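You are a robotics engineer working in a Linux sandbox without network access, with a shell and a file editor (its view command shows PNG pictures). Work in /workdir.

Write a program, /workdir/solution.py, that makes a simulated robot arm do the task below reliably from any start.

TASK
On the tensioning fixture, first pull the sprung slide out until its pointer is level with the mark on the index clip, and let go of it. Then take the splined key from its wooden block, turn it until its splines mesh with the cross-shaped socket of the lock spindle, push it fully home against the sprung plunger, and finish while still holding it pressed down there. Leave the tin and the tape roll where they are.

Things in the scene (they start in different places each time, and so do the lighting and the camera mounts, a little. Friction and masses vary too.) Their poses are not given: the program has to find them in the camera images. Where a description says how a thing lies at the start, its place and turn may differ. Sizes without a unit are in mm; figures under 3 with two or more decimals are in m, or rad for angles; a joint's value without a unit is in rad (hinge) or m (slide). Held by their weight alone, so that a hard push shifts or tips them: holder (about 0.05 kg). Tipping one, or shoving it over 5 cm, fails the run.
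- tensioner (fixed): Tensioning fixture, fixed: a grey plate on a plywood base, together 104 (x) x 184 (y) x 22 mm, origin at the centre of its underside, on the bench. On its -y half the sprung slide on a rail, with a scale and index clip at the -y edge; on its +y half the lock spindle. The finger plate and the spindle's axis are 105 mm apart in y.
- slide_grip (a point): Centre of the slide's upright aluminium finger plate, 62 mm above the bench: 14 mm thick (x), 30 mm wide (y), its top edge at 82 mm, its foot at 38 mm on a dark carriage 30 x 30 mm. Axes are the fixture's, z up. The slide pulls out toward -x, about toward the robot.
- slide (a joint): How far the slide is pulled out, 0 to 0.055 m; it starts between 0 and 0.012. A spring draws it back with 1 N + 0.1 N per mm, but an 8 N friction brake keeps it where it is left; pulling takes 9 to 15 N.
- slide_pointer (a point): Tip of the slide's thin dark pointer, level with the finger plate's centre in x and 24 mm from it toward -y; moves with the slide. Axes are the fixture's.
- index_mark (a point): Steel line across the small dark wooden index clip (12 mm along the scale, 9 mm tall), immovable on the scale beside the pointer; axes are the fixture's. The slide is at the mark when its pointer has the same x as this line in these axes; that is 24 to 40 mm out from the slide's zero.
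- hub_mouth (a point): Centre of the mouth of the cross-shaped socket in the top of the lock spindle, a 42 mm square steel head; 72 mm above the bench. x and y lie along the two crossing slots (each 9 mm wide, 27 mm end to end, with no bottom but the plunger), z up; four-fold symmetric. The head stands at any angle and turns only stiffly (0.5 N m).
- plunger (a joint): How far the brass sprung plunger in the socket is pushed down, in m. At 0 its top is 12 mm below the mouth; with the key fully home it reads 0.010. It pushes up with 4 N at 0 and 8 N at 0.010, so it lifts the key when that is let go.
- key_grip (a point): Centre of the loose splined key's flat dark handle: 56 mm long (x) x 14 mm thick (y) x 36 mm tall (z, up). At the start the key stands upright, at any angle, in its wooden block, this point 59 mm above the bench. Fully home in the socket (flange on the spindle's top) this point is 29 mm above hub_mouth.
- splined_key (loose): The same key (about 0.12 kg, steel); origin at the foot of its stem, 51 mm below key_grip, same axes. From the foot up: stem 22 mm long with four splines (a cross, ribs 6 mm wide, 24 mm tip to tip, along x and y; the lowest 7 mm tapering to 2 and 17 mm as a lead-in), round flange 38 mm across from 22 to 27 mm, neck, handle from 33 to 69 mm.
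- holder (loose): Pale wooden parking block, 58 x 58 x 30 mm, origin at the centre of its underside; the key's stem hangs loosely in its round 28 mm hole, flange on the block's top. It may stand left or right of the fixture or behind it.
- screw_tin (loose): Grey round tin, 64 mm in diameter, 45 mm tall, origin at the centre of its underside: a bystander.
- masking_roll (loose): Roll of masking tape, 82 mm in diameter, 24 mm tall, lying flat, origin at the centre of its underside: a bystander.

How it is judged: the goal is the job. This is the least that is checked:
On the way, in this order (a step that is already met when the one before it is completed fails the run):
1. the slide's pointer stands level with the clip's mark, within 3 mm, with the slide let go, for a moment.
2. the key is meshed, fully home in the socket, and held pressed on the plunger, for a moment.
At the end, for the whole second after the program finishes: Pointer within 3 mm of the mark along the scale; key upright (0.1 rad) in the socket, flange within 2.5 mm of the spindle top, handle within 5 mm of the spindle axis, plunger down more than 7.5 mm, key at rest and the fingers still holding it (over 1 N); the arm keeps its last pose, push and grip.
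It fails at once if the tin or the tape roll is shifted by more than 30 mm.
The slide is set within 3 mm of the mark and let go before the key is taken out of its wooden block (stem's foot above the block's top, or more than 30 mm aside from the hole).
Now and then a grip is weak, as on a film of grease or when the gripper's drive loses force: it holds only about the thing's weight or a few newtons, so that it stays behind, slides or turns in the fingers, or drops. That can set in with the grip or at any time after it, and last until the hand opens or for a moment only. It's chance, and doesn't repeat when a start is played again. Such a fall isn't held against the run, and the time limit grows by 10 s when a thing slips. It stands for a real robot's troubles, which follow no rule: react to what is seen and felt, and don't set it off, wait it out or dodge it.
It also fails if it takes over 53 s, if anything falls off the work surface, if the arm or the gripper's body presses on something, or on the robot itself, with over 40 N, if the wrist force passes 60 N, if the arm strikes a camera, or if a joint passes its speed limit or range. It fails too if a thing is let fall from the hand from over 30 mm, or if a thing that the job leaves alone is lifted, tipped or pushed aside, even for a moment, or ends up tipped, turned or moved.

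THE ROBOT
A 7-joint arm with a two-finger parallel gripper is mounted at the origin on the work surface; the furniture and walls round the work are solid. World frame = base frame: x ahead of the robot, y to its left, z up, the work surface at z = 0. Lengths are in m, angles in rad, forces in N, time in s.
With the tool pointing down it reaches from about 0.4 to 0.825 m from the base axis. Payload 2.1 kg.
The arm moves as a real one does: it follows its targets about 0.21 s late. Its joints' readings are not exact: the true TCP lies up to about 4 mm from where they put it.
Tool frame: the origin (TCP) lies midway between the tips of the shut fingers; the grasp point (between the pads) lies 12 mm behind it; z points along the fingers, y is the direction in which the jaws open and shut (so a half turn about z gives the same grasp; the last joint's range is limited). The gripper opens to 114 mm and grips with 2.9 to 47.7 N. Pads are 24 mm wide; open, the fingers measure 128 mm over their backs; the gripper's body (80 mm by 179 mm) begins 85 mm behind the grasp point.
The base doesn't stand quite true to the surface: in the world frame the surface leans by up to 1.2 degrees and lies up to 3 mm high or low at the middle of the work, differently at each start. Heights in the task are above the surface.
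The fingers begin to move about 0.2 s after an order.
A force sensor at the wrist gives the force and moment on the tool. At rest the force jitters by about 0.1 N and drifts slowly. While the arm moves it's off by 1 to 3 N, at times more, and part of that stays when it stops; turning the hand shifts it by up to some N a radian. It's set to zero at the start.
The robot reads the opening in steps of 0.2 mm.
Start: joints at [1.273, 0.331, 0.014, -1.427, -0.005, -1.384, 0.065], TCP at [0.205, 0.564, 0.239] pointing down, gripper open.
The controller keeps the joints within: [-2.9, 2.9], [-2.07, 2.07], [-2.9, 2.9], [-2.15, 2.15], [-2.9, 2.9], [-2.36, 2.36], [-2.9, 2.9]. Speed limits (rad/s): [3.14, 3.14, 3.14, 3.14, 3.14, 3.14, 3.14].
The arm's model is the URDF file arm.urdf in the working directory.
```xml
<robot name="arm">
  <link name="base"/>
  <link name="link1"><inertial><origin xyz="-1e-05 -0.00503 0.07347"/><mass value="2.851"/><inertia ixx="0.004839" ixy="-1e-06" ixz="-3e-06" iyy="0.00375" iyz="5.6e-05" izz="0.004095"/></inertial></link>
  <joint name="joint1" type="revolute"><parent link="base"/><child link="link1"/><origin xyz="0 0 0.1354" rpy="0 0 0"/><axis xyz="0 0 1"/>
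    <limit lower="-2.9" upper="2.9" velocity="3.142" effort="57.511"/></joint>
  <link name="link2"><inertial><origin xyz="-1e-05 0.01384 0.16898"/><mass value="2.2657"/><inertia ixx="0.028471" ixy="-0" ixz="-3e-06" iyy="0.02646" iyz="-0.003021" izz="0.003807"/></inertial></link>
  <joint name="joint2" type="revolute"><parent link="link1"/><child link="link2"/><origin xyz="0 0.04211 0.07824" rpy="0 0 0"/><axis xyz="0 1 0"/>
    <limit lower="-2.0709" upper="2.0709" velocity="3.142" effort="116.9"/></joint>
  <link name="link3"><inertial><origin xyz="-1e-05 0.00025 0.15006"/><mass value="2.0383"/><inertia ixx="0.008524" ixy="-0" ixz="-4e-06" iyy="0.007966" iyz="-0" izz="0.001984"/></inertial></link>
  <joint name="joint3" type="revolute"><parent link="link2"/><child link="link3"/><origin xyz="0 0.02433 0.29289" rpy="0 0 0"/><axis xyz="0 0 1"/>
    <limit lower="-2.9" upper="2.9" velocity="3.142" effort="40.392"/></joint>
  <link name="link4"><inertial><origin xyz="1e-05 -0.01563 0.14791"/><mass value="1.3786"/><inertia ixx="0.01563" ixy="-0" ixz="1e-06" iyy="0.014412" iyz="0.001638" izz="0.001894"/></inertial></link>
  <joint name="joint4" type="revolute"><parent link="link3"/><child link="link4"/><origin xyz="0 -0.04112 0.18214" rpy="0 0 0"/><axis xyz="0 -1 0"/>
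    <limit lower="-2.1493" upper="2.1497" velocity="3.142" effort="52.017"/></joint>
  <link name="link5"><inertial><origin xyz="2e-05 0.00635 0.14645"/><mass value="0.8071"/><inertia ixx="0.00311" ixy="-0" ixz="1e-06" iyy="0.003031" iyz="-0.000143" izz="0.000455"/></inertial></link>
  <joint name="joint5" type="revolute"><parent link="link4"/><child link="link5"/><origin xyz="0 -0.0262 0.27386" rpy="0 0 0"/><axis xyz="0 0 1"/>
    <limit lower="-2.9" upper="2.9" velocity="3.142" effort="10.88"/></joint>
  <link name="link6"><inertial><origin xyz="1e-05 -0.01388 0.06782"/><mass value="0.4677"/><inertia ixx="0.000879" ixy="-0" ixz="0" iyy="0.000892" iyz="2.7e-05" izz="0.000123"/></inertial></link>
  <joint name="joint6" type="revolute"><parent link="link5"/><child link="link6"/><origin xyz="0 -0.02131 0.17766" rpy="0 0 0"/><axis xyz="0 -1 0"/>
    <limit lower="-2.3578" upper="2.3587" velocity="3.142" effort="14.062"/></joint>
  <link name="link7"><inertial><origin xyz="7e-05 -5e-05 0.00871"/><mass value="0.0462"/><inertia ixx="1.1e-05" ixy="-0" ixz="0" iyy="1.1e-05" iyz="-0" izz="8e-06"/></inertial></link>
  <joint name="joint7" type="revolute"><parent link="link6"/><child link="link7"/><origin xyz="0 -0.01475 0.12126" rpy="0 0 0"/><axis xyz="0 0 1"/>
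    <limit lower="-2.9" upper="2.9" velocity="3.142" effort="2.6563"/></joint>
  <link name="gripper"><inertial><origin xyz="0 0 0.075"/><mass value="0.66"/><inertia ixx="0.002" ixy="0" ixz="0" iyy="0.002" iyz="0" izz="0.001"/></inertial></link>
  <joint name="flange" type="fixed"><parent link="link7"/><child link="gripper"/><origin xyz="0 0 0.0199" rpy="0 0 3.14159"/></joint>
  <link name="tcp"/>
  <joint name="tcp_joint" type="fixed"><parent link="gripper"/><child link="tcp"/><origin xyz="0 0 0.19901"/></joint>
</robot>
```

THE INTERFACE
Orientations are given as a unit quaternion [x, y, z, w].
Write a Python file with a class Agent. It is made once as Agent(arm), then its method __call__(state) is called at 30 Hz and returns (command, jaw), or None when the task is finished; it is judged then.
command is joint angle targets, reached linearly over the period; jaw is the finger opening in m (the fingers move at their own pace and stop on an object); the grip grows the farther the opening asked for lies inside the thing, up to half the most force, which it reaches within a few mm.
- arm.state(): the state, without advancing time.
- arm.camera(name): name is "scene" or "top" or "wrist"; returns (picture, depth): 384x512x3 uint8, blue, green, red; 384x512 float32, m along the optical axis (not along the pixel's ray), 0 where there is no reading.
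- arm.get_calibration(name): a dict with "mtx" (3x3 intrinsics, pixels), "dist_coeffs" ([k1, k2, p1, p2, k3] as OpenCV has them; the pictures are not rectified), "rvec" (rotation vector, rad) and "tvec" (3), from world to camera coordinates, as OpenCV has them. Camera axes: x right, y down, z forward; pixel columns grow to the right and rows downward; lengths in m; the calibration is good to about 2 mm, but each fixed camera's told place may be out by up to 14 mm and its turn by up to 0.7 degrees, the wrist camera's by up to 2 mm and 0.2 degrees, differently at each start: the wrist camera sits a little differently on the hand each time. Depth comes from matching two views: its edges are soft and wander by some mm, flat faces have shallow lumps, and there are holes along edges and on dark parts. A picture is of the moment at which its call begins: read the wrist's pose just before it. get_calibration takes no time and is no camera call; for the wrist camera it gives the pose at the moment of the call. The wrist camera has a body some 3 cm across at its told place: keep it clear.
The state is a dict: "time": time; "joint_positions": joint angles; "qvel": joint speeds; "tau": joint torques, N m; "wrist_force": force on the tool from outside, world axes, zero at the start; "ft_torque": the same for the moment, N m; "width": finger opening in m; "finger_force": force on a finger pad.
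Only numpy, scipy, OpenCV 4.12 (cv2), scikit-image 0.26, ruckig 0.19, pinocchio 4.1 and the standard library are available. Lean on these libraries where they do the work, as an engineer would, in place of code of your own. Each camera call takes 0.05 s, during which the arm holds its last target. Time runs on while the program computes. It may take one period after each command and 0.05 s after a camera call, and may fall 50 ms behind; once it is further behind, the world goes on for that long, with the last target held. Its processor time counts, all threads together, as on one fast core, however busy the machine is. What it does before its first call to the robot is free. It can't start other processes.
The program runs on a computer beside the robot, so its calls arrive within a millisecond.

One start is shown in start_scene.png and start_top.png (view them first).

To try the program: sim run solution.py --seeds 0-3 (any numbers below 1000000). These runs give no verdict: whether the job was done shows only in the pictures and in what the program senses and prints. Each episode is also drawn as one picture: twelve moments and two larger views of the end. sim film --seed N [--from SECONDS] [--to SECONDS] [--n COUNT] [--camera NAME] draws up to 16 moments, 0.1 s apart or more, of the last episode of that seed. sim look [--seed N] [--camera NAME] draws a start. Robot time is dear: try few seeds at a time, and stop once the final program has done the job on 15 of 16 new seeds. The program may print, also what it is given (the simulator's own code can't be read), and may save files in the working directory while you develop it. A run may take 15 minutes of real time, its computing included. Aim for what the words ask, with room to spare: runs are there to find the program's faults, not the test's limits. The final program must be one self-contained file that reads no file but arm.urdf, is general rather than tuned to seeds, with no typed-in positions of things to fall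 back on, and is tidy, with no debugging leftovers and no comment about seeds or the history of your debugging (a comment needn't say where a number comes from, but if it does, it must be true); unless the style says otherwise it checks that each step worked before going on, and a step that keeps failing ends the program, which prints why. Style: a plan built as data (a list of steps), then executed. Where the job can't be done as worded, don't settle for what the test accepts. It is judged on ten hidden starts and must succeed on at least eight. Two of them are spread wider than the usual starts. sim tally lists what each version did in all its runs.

View /workdir/start_scene.png

View /workdir/start_top.png

```bash
cd /workdir; ls -la; sim --help; sim run --help; sim look --help; sim film --help; nproc; python3 --version
```

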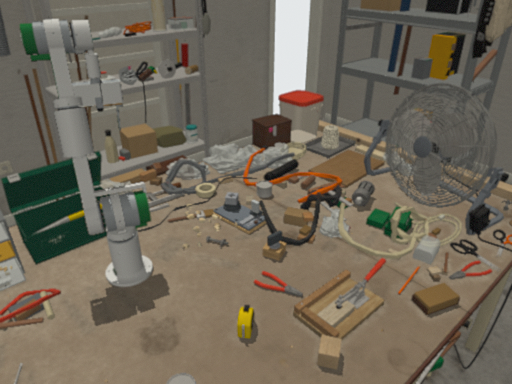

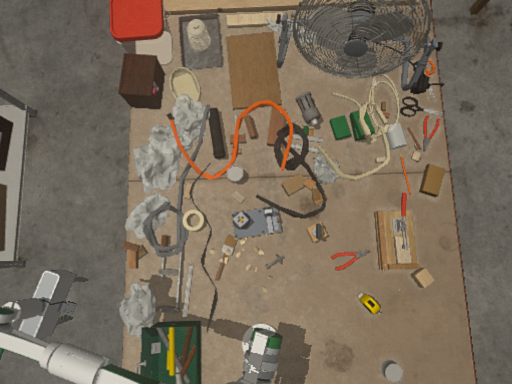

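```text
total 620
drwxr-xr-x  3 agent agent   4096 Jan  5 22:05 .
drwxr-xr-x 23 root  root    4096 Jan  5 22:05 ..
-rw-r--r--  1 agent agent   3466 Jan  1  1970 arm.urdf
drwxr-xr-x  2 agent agent   4096 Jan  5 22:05 pics
-rw-r--r--  1 agent agent 302971 Jan  1  1970 start_scene.png
-rw-r--r--  1 agent agent 312160 Jan  1  1970 start_top.png
usage: sim [-h] {run,look,film,tally} ...

positional arguments:
  {run,look,film,tally}

options:
  -h, --help            show this help message and exit
usage: sim run [-h] [--seeds SEEDS] [--film] program

positional arguments:
  program

options:
  -h, --help     show this help message and exit
  --seeds SEEDS
  --film
usage: sim look [-h] [--seed SEED] [--camera CAMERA]

options:
  -h, --help       show this help message and exit
  --seed SEED
  --camera CAMERA
usage: sim film [-h] [--seed SEED] [--from START] [--to STOP] [--n N]
                [--camera CAMERA]

options:
  -h, --help       show this help message and exit
  --seed SEED
  --from START
  --to STOP
  --n N
  --camera CAMERA
4
Python 3.13.15
```

```bash
cd /workdir; for s in 1 2 3; do sim look --seed $s --camera top; done; sim look --seed 0 --camera wrist; ls -la pics; sim tally; python3 -c "
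import cv2
a=cv2.imread('start_top.png');print(a.shape)
cv2.imwrite('/tmp/a.png',cv2.resize(a[150:290,170:360],None,fx=6,fy=6,interpolation=cv2.INTER_CUBIC))"
```

View /tmp/a.png

```text
picture: /workdir/pics/look_1.png
picture: /workdir/pics/look_2.png
picture: /workdir/pics/look_3.png
picture: /workdir/pics/look_4.png
total 1272
drwxr-xr-x 2 agent agent   4096 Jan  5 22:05 .
drwxr-xr-x 3 agent agent   4096 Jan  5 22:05 ..
-rw-r--r-- 1 agent agent 317742 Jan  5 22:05 look_1.png
-rw-r--r-- 1 agent agent 323794 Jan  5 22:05 look_2.png
-rw-r--r-- 1 agent agent 319332 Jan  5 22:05 look_3.png
-rw-r--r-- 1 agent agent 324474 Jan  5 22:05 look_4.png
no runs yet
(384, 512, 3)
```

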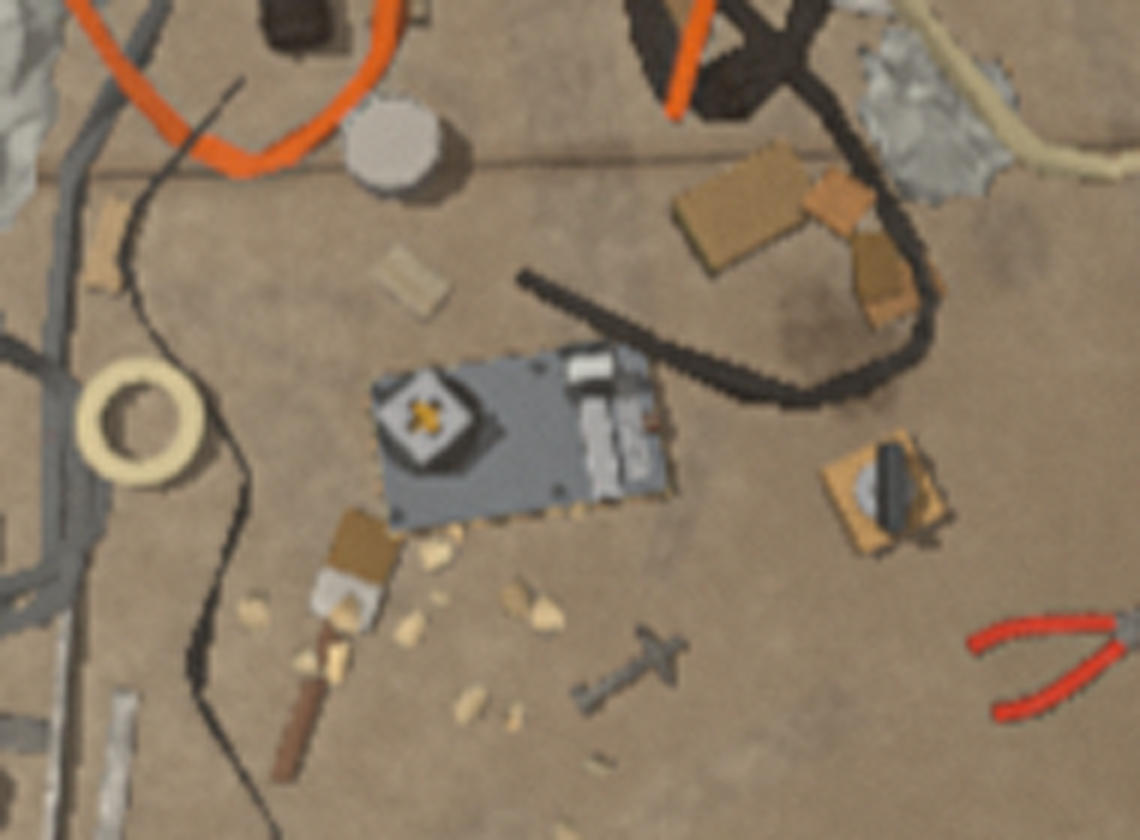

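```bash
cd /workdir; python3 -c "
import cv2,numpy as np
a=[cv2.imread(f'pics/look_{i}.png') for i in (1,2,3,4)];print([x.shape for x in a])
cv2.imwrite('/tmp/a.png',cv2.resize(np.vstack([np.hstack(a[:2]),np.hstack(a[2:])]),None,fx=1.7,fy=1.7,interpolation=cv2.INTER_CUBIC))"
```

View /tmp/a.png

```text
[(384, 512, 3), (384, 512, 3), (384, 512, 3), (384, 512, 3)]
```

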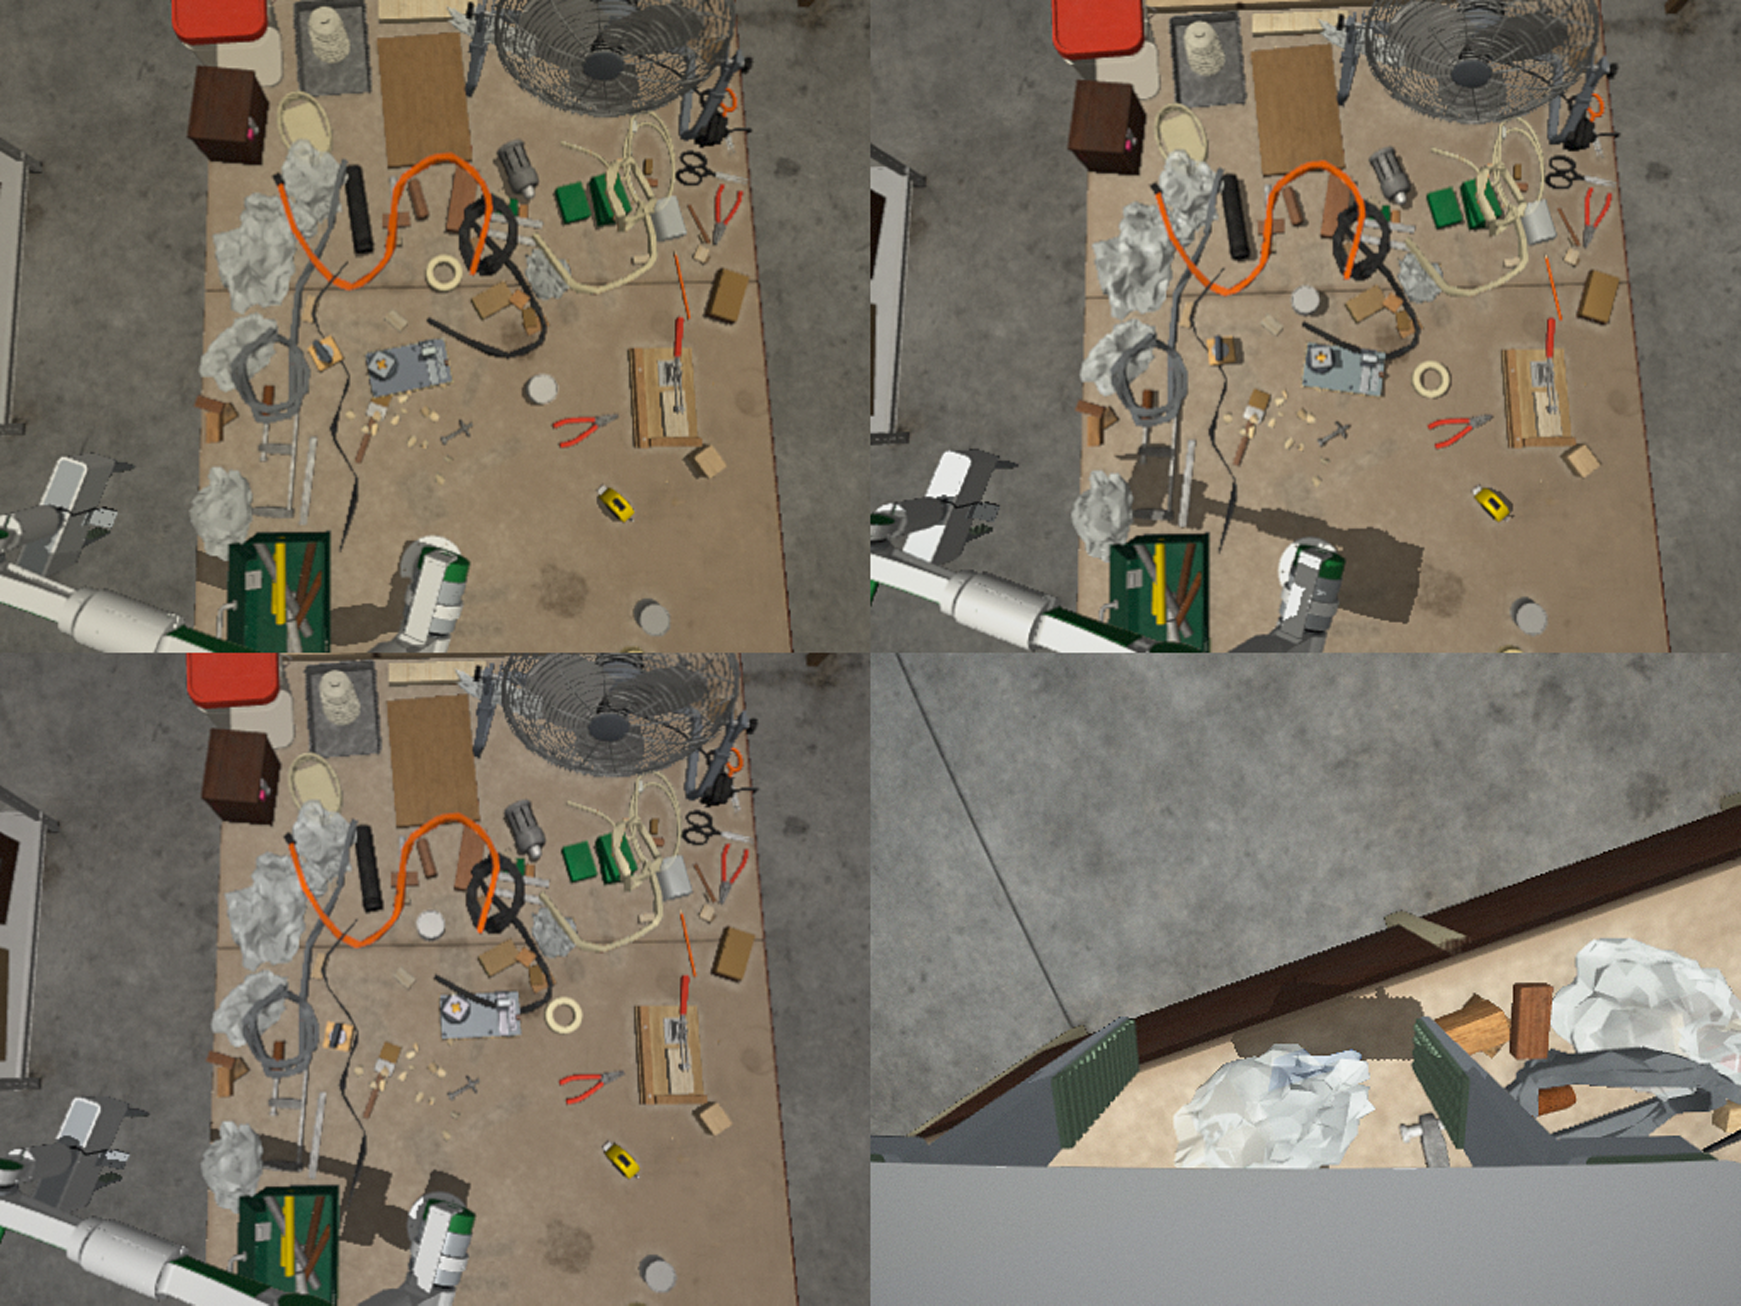

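```bash
cd /workdir; mkdir -p dev data; cat > dev/probe0.py <<'E'
import numpy as np, pickle, time, os
class Agent:
    def __init__(s, arm):
        s.arm=arm
    def __call__(s, st):
        d={'state':st}
        for n in ('top','scene','wrist'):
            d[n]=(s.arm.get_calibration(n),)+tuple(s.arm.camera(n))
        d['top2']=(s.arm.get_calibration('top'),)+tuple(s.arm.camera('top'))
        fn='data/p0_%d.pkl'%(time.time_ns()//1000%10**10)
        pickle.dump(d,open(fn,'wb')); print(fn)
        return None
E
time sim run dev/probe0.py --seeds 0-7; ls data
```

```text
seed 0: ran (1.5 s)
  peaks (forces smoothed over 0.04 s; joint_speed as a share of its limit): {'wrist_N': 0.2, 'joint_speed': 0.0}
  printed:
    data/p0_6800862633.pkl
seed 1: ran (1.5 s)
  peaks (forces smoothed over 0.04 s; joint_speed as a share of its limit): {'wrist_N': 0.63, 'joint_speed': 0.01}
  printed:
    data/p0_6800895715.pkl
seed 2: ran (1.5 s)
  peaks (forces smoothed over 0.04 s; joint_speed as a share of its limit): {'wrist_N': 0.02, 'joint_speed': 0.0}
  printed:
    data/p0_6800636805.pkl
seed 3: ran (1.5 s)
  peaks (forces smoothed over 0.04 s; joint_speed as a share of its limit): {'wrist_N': 0.6, 'joint_speed': 0.01}
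  printed:
    data/p0_6800765851.pkl
seed 4: ran (1.5 s)
  peaks (forces smoothed over 0.04 s; joint_speed as a share of its limit): {'wrist_N': 0.27, 'joint_speed': 0.01}
  printed:
    data/p0_6805034820.pkl
seed 5: ran (1.5 s)
  peaks (forces smoothed over 0.04 s; joint_speed as a share of its limit): {'wrist_N': 0.07, 'joint_speed': 0.0}
  printed:
    data/p0_6805305089.pkl
seed 6: ran (1.5 s)
  peaks (forces smoothed over 0.04 s; joint_speed as a share of its limit): {'wrist_N': 0.29, 'joint_speed': 0.01}
  printed:
    data/p0_6805365994.pkl
seed 7: ran (1.5 s)
  peaks (forces smoothed over 0.04 s; joint_speed as a share of its limit): {'wrist_N': 0.17, 'joint_speed': 0.01}
  printed:
    data/p0_6805737172.pkl
8 run
p0_6800636805.pkl
p0_6800765851.pkl
p0_6800862633.pkl
p0_6800895715.pkl
p0_6805034820.pkl
p0_6805305089.pkl
p0_6805365994.pkl
p0_6805737172.pkl

real	0m8.601s
user	0m0.024s
sys	0m0.000s
```

```bash
cd /workdir/data; mv p0_6800862633.pkl s0.pkl; mv p0_6800895715.pkl s1.pkl; mv p0_6800636805.pkl s2.pkl; mv p0_6800765851.pkl s3.pkl; mv p0_6805034820.pkl s4.pkl; mv p0_6805305089.pkl s5.pkl; mv p0_6805365994.pkl s6.pkl; mv p0_6805737172.pkl s7.pkl; cd ..; ls pics
cat > dev/a.py <<'E'
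import pickle,numpy as np,cv2,pinocchio as pin
np.set_printoptions(precision=4,suppress=True,linewidth=150)
m=pin.buildModelFromUrdf('arm.urdf');dd=m.createData();f=m.getFrameId('tcp')
def fk(q):
    pin.framesForwardKinematics(m,dd,np.array(q));return dd.oMf[f].homogeneous.copy()
def pose(c):
    T=np.eye(4);T[:3,:3]=cv2.Rodrigues(np.array(c['rvec'],float))[0];T[:3,3]=np.ravel(c['tvec']);return np.linalg.inv(T)
def cloud(c,dep):
    u,v=np.meshgrid(np.arange(512.),np.arange(384.))
    n=cv2.undistortPoints(np.stack([u,v],-1).reshape(-1,1,2),np.array(c['mtx']),np.array(c['dist_coeffs'])).reshape(384,512,2)
    P=np.dstack([n*dep[...,None],dep]);T=pose(c);return P@T[:3,:3].T+T[:3,3]
if __name__=='__main__':
  ims=[]
  for s in range(8):
    d=pickle.load(open(f'data/s{s}.pkl','rb'))
    if s<2:
        print(d['state'])
        for n in('top','scene','wrist'): print(n,d[n][0]['mtx'],d[n][0]['dist_coeffs'],'\n',pose(d[n][0]))
        print(fk(d['state']['joint_positions']))
    if s<4: print(np.linalg.inv(fk(d['state']['joint_positions']))@pose(d['wrist'][0]))
    P=cloud(d['top'][0],d['top'][2])
    h=cv2.applyColorMap(np.clip((P[...,2]+.02)/.12*255,0,255).astype(np.uint8),cv2.COLORMAP_TURBO);h[d['top'][2]==0]=0
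    ims.append(np.hstack([d['top'][1][130:290,150:370],h[130:290,150:370]]))
    print(np.abs(d['top'][2]-d['top2'][2])[130:290,150:370].mean(),np.median(np.abs(d['top'][2]-d['top2'][2])[130:290,150:370]))
  cv2.imwrite('/tmp/a.png',cv2.resize(np.hstack([np.vstack(ims[:4]),np.vstack(ims[4:])]),None,fx=2.2,fy=2.2,interpolation=cv2.INTER_NEAREST))
E
python3 dev/a.py
```

View /tmp/a.png

```text
look_1.png
look_2.png
look_3.png
look_4.png
{'time': 0.0, 'joint_positions': array([ 1.2737,  0.3348,  0.0173, -1.4315, -0.0001, -1.3803,  0.0653]), 'qvel': array([-0.0019,  0.0029, -0.0018, -0.0043,  0.0029,  0.007 ,  0.0003]), 'tau': array([ -0.0697, -19.3974,  -0.9764,  10.0274,  -0.4207,  -0.029 ,   0.0266]), 'wrist_force': array([0., 0., 0.]), 'ft_torque': array([-0.0036, -0.0023, -0.0054]), 'finger_force': 0.0, 'width': 0.113471}
top [[357.1902   0.     253.254 ]
 [  0.     357.1902 194.0703]
 [  0.       0.       1.    ]] [0.0107 0.     0.     0.     0.    ] 
 [[-0.0031 -0.9892  0.1468  0.3498]
 [-0.9999  0.0044  0.0091  0.0048]
 [-0.0096 -0.1468 -0.9891  1.3783]
 [ 0.      0.      0.      1.    ]]
scene [[397.0926   0.     255.7285]
 [  0.     397.0926 189.5273]
 [  0.       0.       1.    ]] [-0.0478  0.      0.      0.      0.    ] 
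 [[ 0.7539 -0.3454  0.5589 -0.3   ]
 [-0.6556 -0.3406  0.6739 -0.9979]
 [-0.0424 -0.8745 -0.4832  0.7849]
 [ 0.      0.      0.      1.    ]]
wrist [[268.739    0.     257.3832]
 [  0.     268.739  193.6434]
 [  0.       0.       1.    ]] [-0.0419  0.      0.      0.      0.    ] 
 [[ 0.9406 -0.3294 -0.0821  0.2383]
 [-0.3394 -0.9168 -0.2105  0.6233]
 [-0.0059  0.2259 -0.9741  0.4129]
 [ 0.      0.      0.      1.    ]]
[[ 0.3392  0.9407 -0.0068  0.2014]
 [ 0.9407 -0.3392 -0.0031  0.5647]
 [-0.0052 -0.0053 -1.      0.2339]
 [ 0.      0.      0.      1.    ]]
[[-0.0003 -0.9753 -0.2208  0.0667]
 [ 1.     -0.0001 -0.0007  0.0139]
 [ 0.0006 -0.2208  0.9753 -0.1794]
 [ 0.      0.      0.      1.    ]]
0.020665672 0.0029765368
{'time': 0.0, 'joint_positions': array([ 1.2749,  0.3306,  0.0175, -1.4273,  0.0003, -1.3819,  0.0665]), 'qvel': array([-0.002 , -0.0007,  0.0043,  0.002 ,  0.0096,  0.0056,  0.0048]), 'tau': array([ -0.3574, -23.6943,  -1.119 ,  12.6221,  -0.3958,   0.0149,   0.0109]), 'wrist_force': array([0., 0., 0.]), 'ft_torque': array([ 0.0053, -0.0121,  0.0036]), 'finger_force': 0.0, 'width': 0.113471}
top [[357.1902   0.     253.254 ]
 [  0.     357.1902 194.0703]
 [  0.       0.       1.    ]] [0.0107 0.     0.     0.     0.    ] 
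 [[-0.0189 -0.9941  0.107   0.3619]
 [-0.9998  0.0187 -0.0025  0.014 ]
 [ 0.0005 -0.1071 -0.9943  1.3674]
 [ 0.      0.      0.      1.    ]]
scene [[397.0926   0.     255.7285]
 [  0.     397.0926 189.5273]
 [  0.       0.       1.    ]] [-0.0478  0.      0.      0.      0.    ] 
 [[ 0.7615 -0.3332  0.556  -0.2675]
 [-0.648  -0.3695  0.666  -0.9675]
 [-0.0165 -0.8674 -0.4973  0.8022]
 [ 0.      0.      0.      1.    ]]
wrist [[268.739    0.     257.3832]
 [  0.     268.739  193.6434]
 [  0.       0.       1.    ]] [-0.0419  0.      0.      0.      0.    ] 
 [[ 0.9405 -0.3302 -0.0803  0.2379]
 [-0.3398 -0.918  -0.2044  0.6233]
 [-0.0062  0.2195 -0.9756  0.4177]
 [ 0.      0.      0.      1.    ]]
[[ 0.339   0.9408 -0.0053  0.2008]
 [ 0.9408 -0.339   0.0034  0.5661]
 [ 0.0014 -0.0061 -1.      0.2382]
 [ 0.      0.      0.      1.    ]]
[[-0.0008 -0.9753 -0.2209  0.0666]
 [ 1.     -0.0007 -0.0003  0.0144]
 [ 0.0001 -0.2209  0.9753 -0.1795]
 [ 0.      0.      0.      1.    ]]
0.021946777 0.003014326
[[-0.0004 -0.9753 -0.2208  0.0667]
 [ 1.     -0.0003 -0.0007  0.014 ]
 [ 0.0006 -0.2208  0.9753 -0.1795]
 [ 0.      0.      0.      1.    ]]
0.022355236 0.0030876398
[[-0.0006 -0.9753 -0.2207  0.0667]
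 [ 1.     -0.0005 -0.0006  0.0142]
 [ 0.0005 -0.2207  0.9753 -0.1794]
 [ 0.      0.      0.      1.    ]]
0.020990446 0.0030440092
0.022437718 0.002988696
0.023215814 0.0030424595
0.019194717 0.003087163
0.027626347 0.0029883385
```

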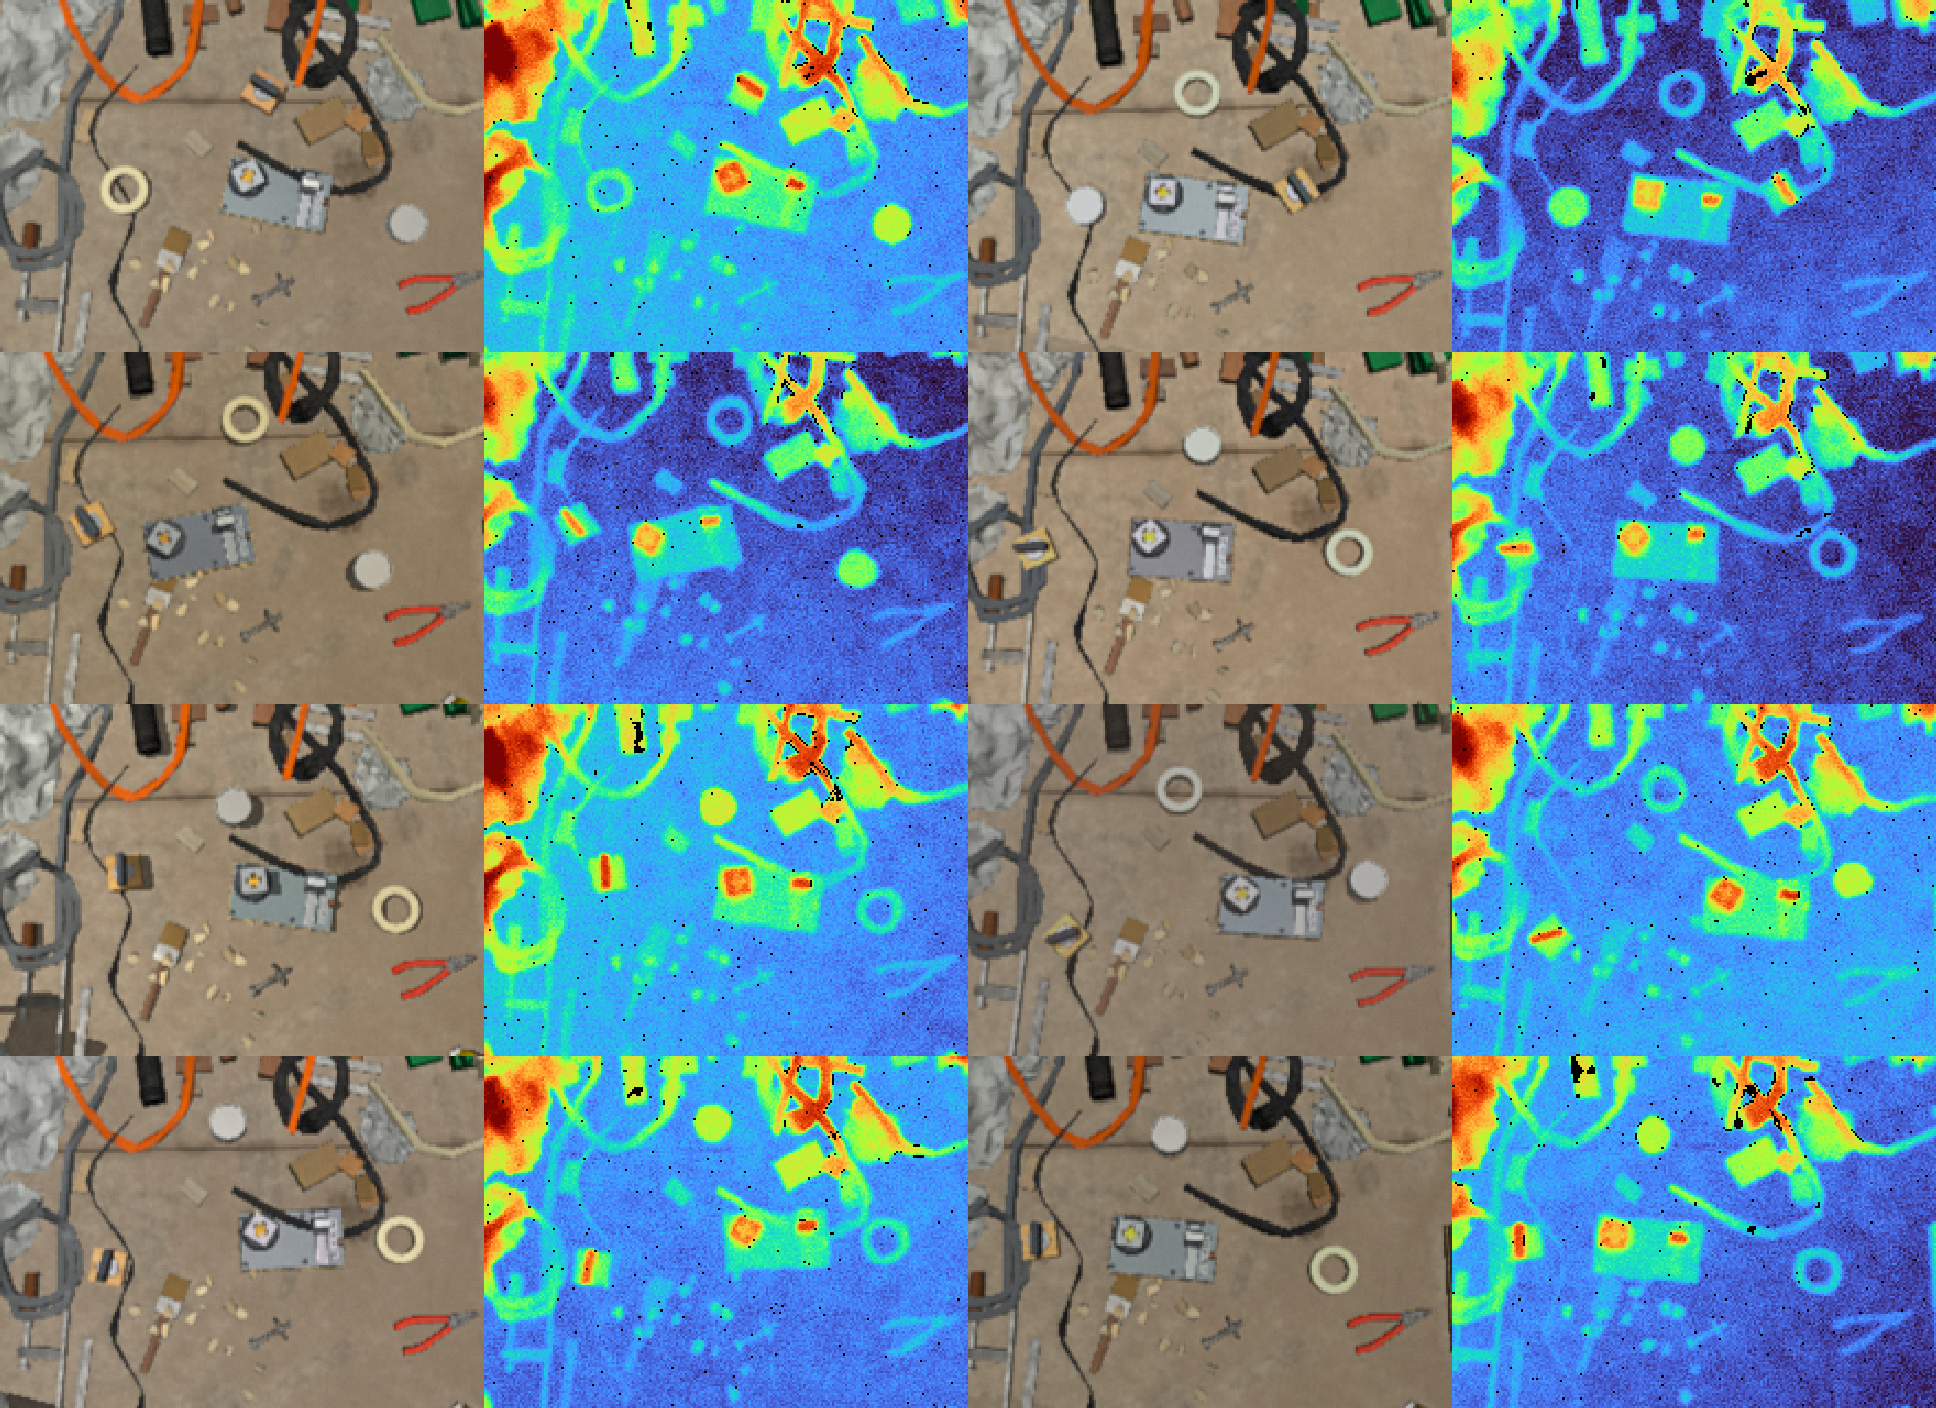

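```bash
cd /workdir; cat > dev/b.py <<'E'
from a import *
from scipy import ndimage as ndi
import time
RES=0.002;X0,Y0,NX,NY=0.25,-0.5,330,500
def hmap(d):
    P=np.concatenate([cloud(d[k][0],d[k][2])[d[k][2]>0] for k in('top','top2')])
    P=P[(P[:,0]>X0)&(P[:,0]<X0+NX*RES)&(abs(P[:,1])<.499)]
    A=np.c_[P[:,:2],np.ones(len(P))];w=abs(P[:,2])<.04
    for t in (.015,.008,.006,.005,.005):
        c=np.linalg.lstsq(A[w],P[w,2],rcond=None)[0];w=abs(P[:,2]-A@c)<t
    h=P[:,2]-A@c
    i=((P[:,0]-X0)/RES).astype(int)*NY+((P[:,1]-Y0)/RES).astype(int)
    s=np.bincount(i,np.clip(h,-.01,.15),NX*NY).reshape(NX,NY);n=np.bincount(i,None,NX*NY).reshape(NX,NY)*1.
    return (cv2.GaussianBlur(s,(0,0),1)/(cv2.GaussianBlur(n,(0,0),1)+1e-9)).astype(np.float32),c
ims=[]
for s in range(8):
    d=pickle.load(open(f'data/s{s}.pkl','rb'));H,c=hmap(d);print(c)
    ims.append(cv2.applyColorMap(np.clip((H+.01)/.1*255,0,255).astype(np.uint8),cv2.COLORMAP_TURBO))
    l,n=ndi.label(H>.058)
    for k in range(1,n+1):
        ii=np.argwhere(l==k)
        p=(ii.mean(0)+.5)*RES+[X0,Y0]
        if 40<len(ii)<700 and p[0]<.8 and abs(p[1])<.36: print('   ',len(ii),p)
cv2.imwrite('/tmp/a.png',np.hstack([np.vstack(ims[:3]),np.vstack(ims[3:6])]))
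E
PYTHONPATH=dev python3 dev/b.py
```

View /tmp/a.png

```text
Traceback (most recent call last):
  File "/workdir/dev/b.py", line 1, in <module>
    from a import *
  File "/workdir/dev/a.py", line 1, in <module>
    import pickle,numpy as np,cv2,pinocchio as pin
ModuleNotFoundError: No module named 'cv2'
```

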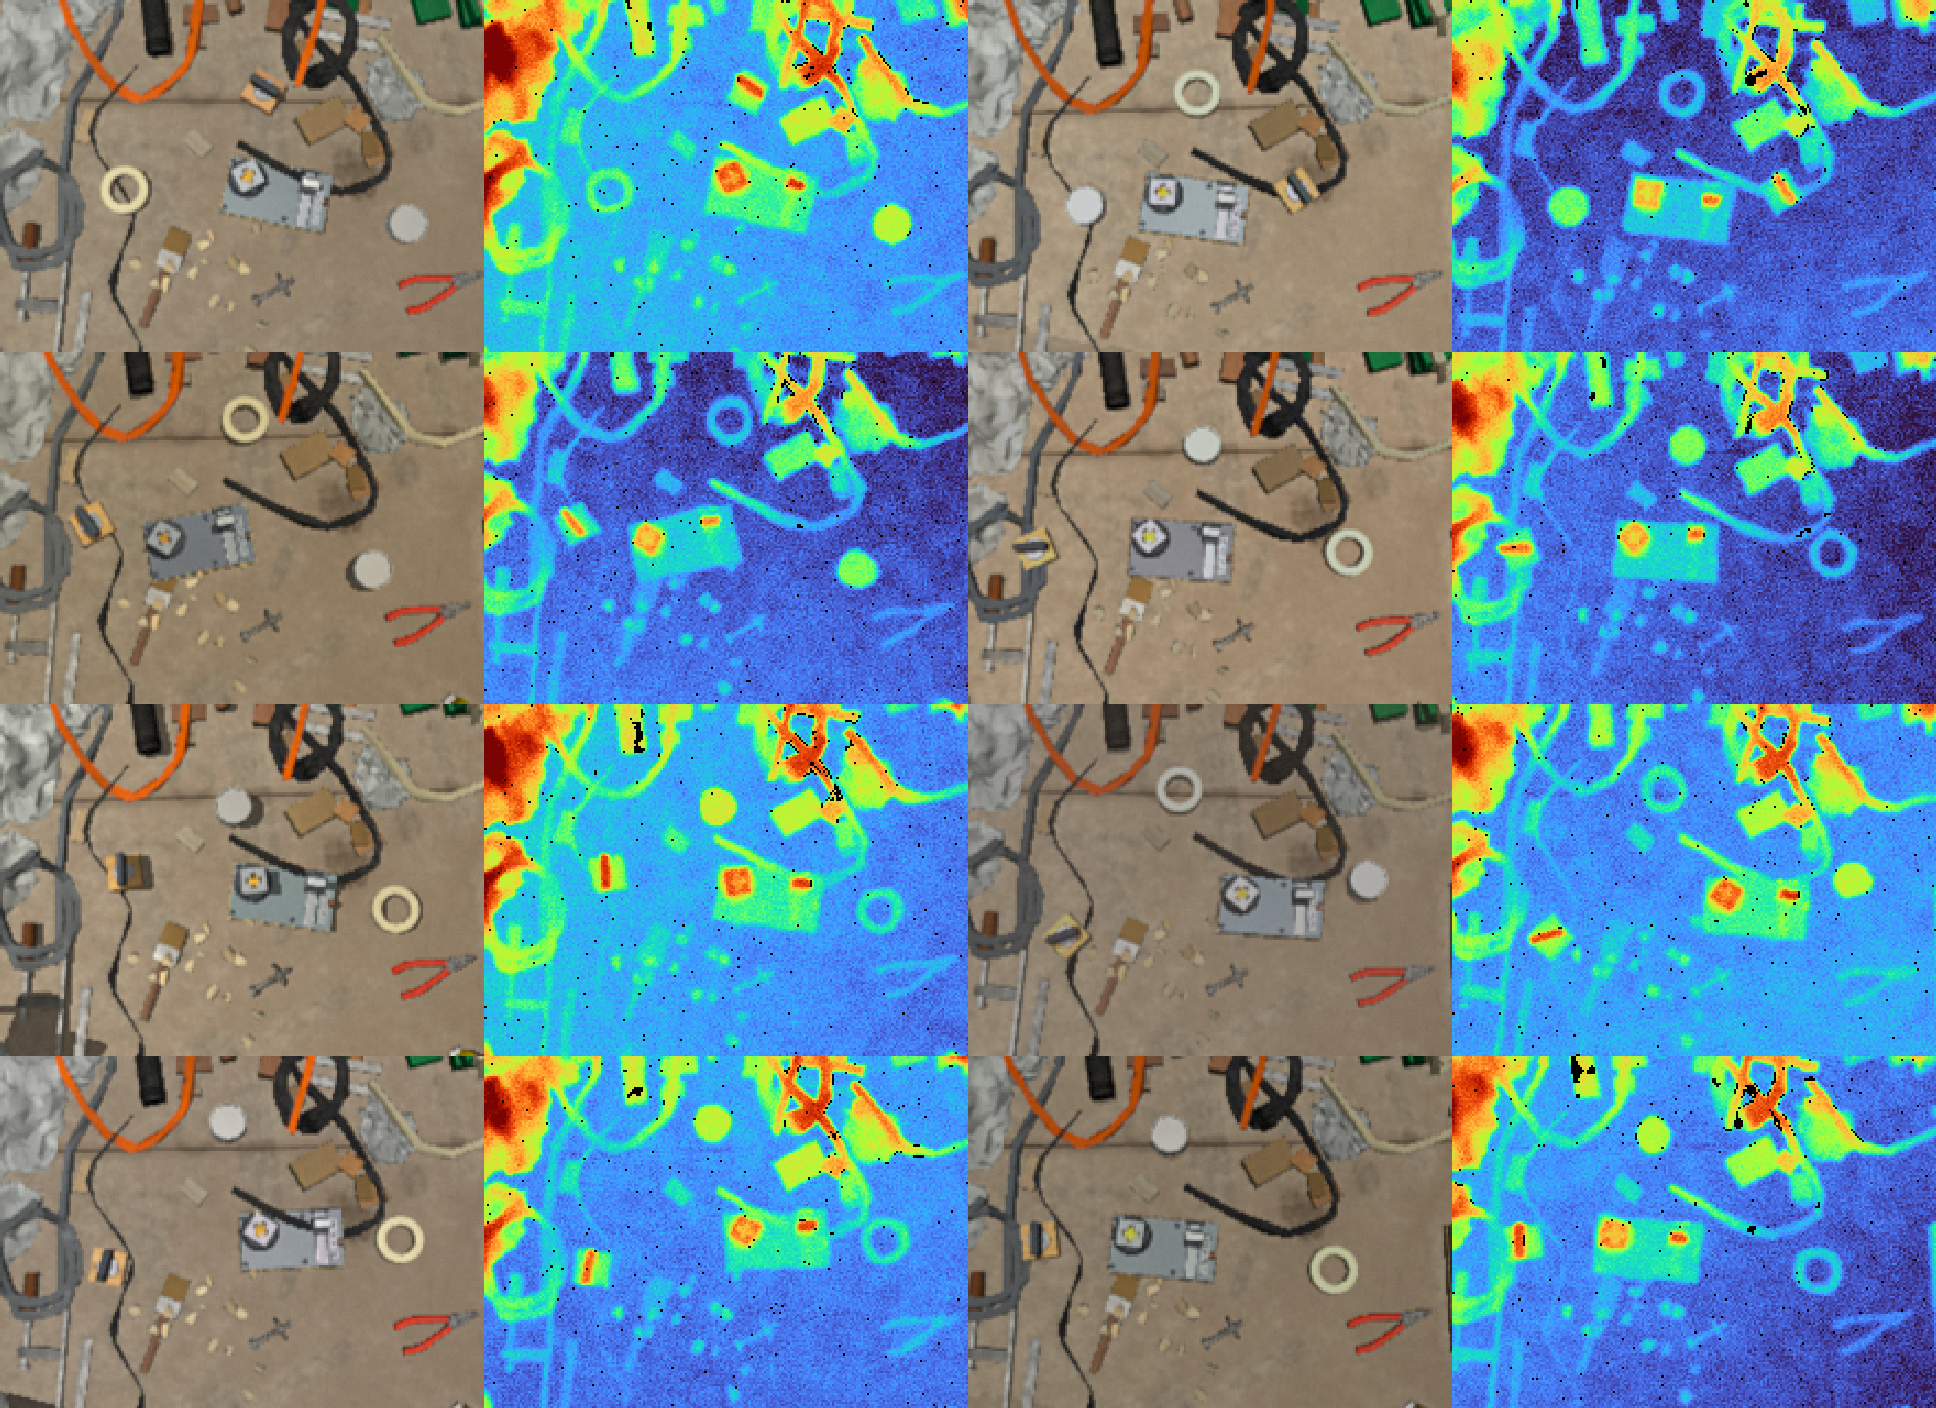

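```bash
cd /workdir; python3 dev/b.py
```

View /tmp/a.png

```text
[-0.0032  0.0128  0.0079]
    430 [ 0.4864 -0.0145]
    108 [ 0.4734 -0.1219]
    72 [ 0.5832 -0.2058]
    350 [ 0.6644 -0.2816]
    183 [ 0.642  -0.0477]
[-0.0156  0.0094 -0.0001]
    380 [0.4307 0.1193]
    147 [0.4604 0.2463]
    94 [0.4577 0.0153]
    108 [ 0.5706 -0.1861]
    375 [ 0.6501 -0.2657]
[0.0066 0.0182 0.0032]
    427 [ 0.468  -0.0333]
    115 [ 0.4625 -0.1431]
    186 [0.493  0.1919]
    84 [ 0.5891 -0.2017]
    390 [ 0.6738 -0.2749]
[ 0.0166 -0.0017 -0.0068]
    192 [0.4076 0.2101]
    402 [ 0.4673 -0.0564]
    131 [ 0.4735 -0.1622]
    96 [ 0.5775 -0.216 ]
    345 [ 0.6605 -0.2921]
[-0.0113  0.0005 -0.0037]
    178 [ 0.4565 -0.1727]
    105 [ 0.4426 -0.0481]
    422 [0.4575 0.0567]
    76 [ 0.5651 -0.2009]
    297 [ 0.6493 -0.2762]
    148 [0.7603 0.3018]
[-0.0008  0.0183 -0.0064]
    405 [0.4597 0.081 ]
    174 [0.4462 0.2847]
    113 [ 0.4618 -0.0235]
    95 [ 0.5741 -0.2045]
    338 [ 0.6579 -0.2811]
[-0.0116 -0.0027  0.0085]
    169 [0.3593 0.2169]
    426 [ 0.4375 -0.0874]
    108 [ 0.4397 -0.1946]
    105 [ 0.5811 -0.2093]
    369 [ 0.666  -0.2826]
[ 0.0189  0.0179 -0.0103]
    206 [0.453  0.2501]
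    408 [0.4593 0.0922]
    112 [ 0.4532 -0.0155]
    76 [ 0.5841 -0.2012]
    420 [ 0.6676 -0.2772]
```

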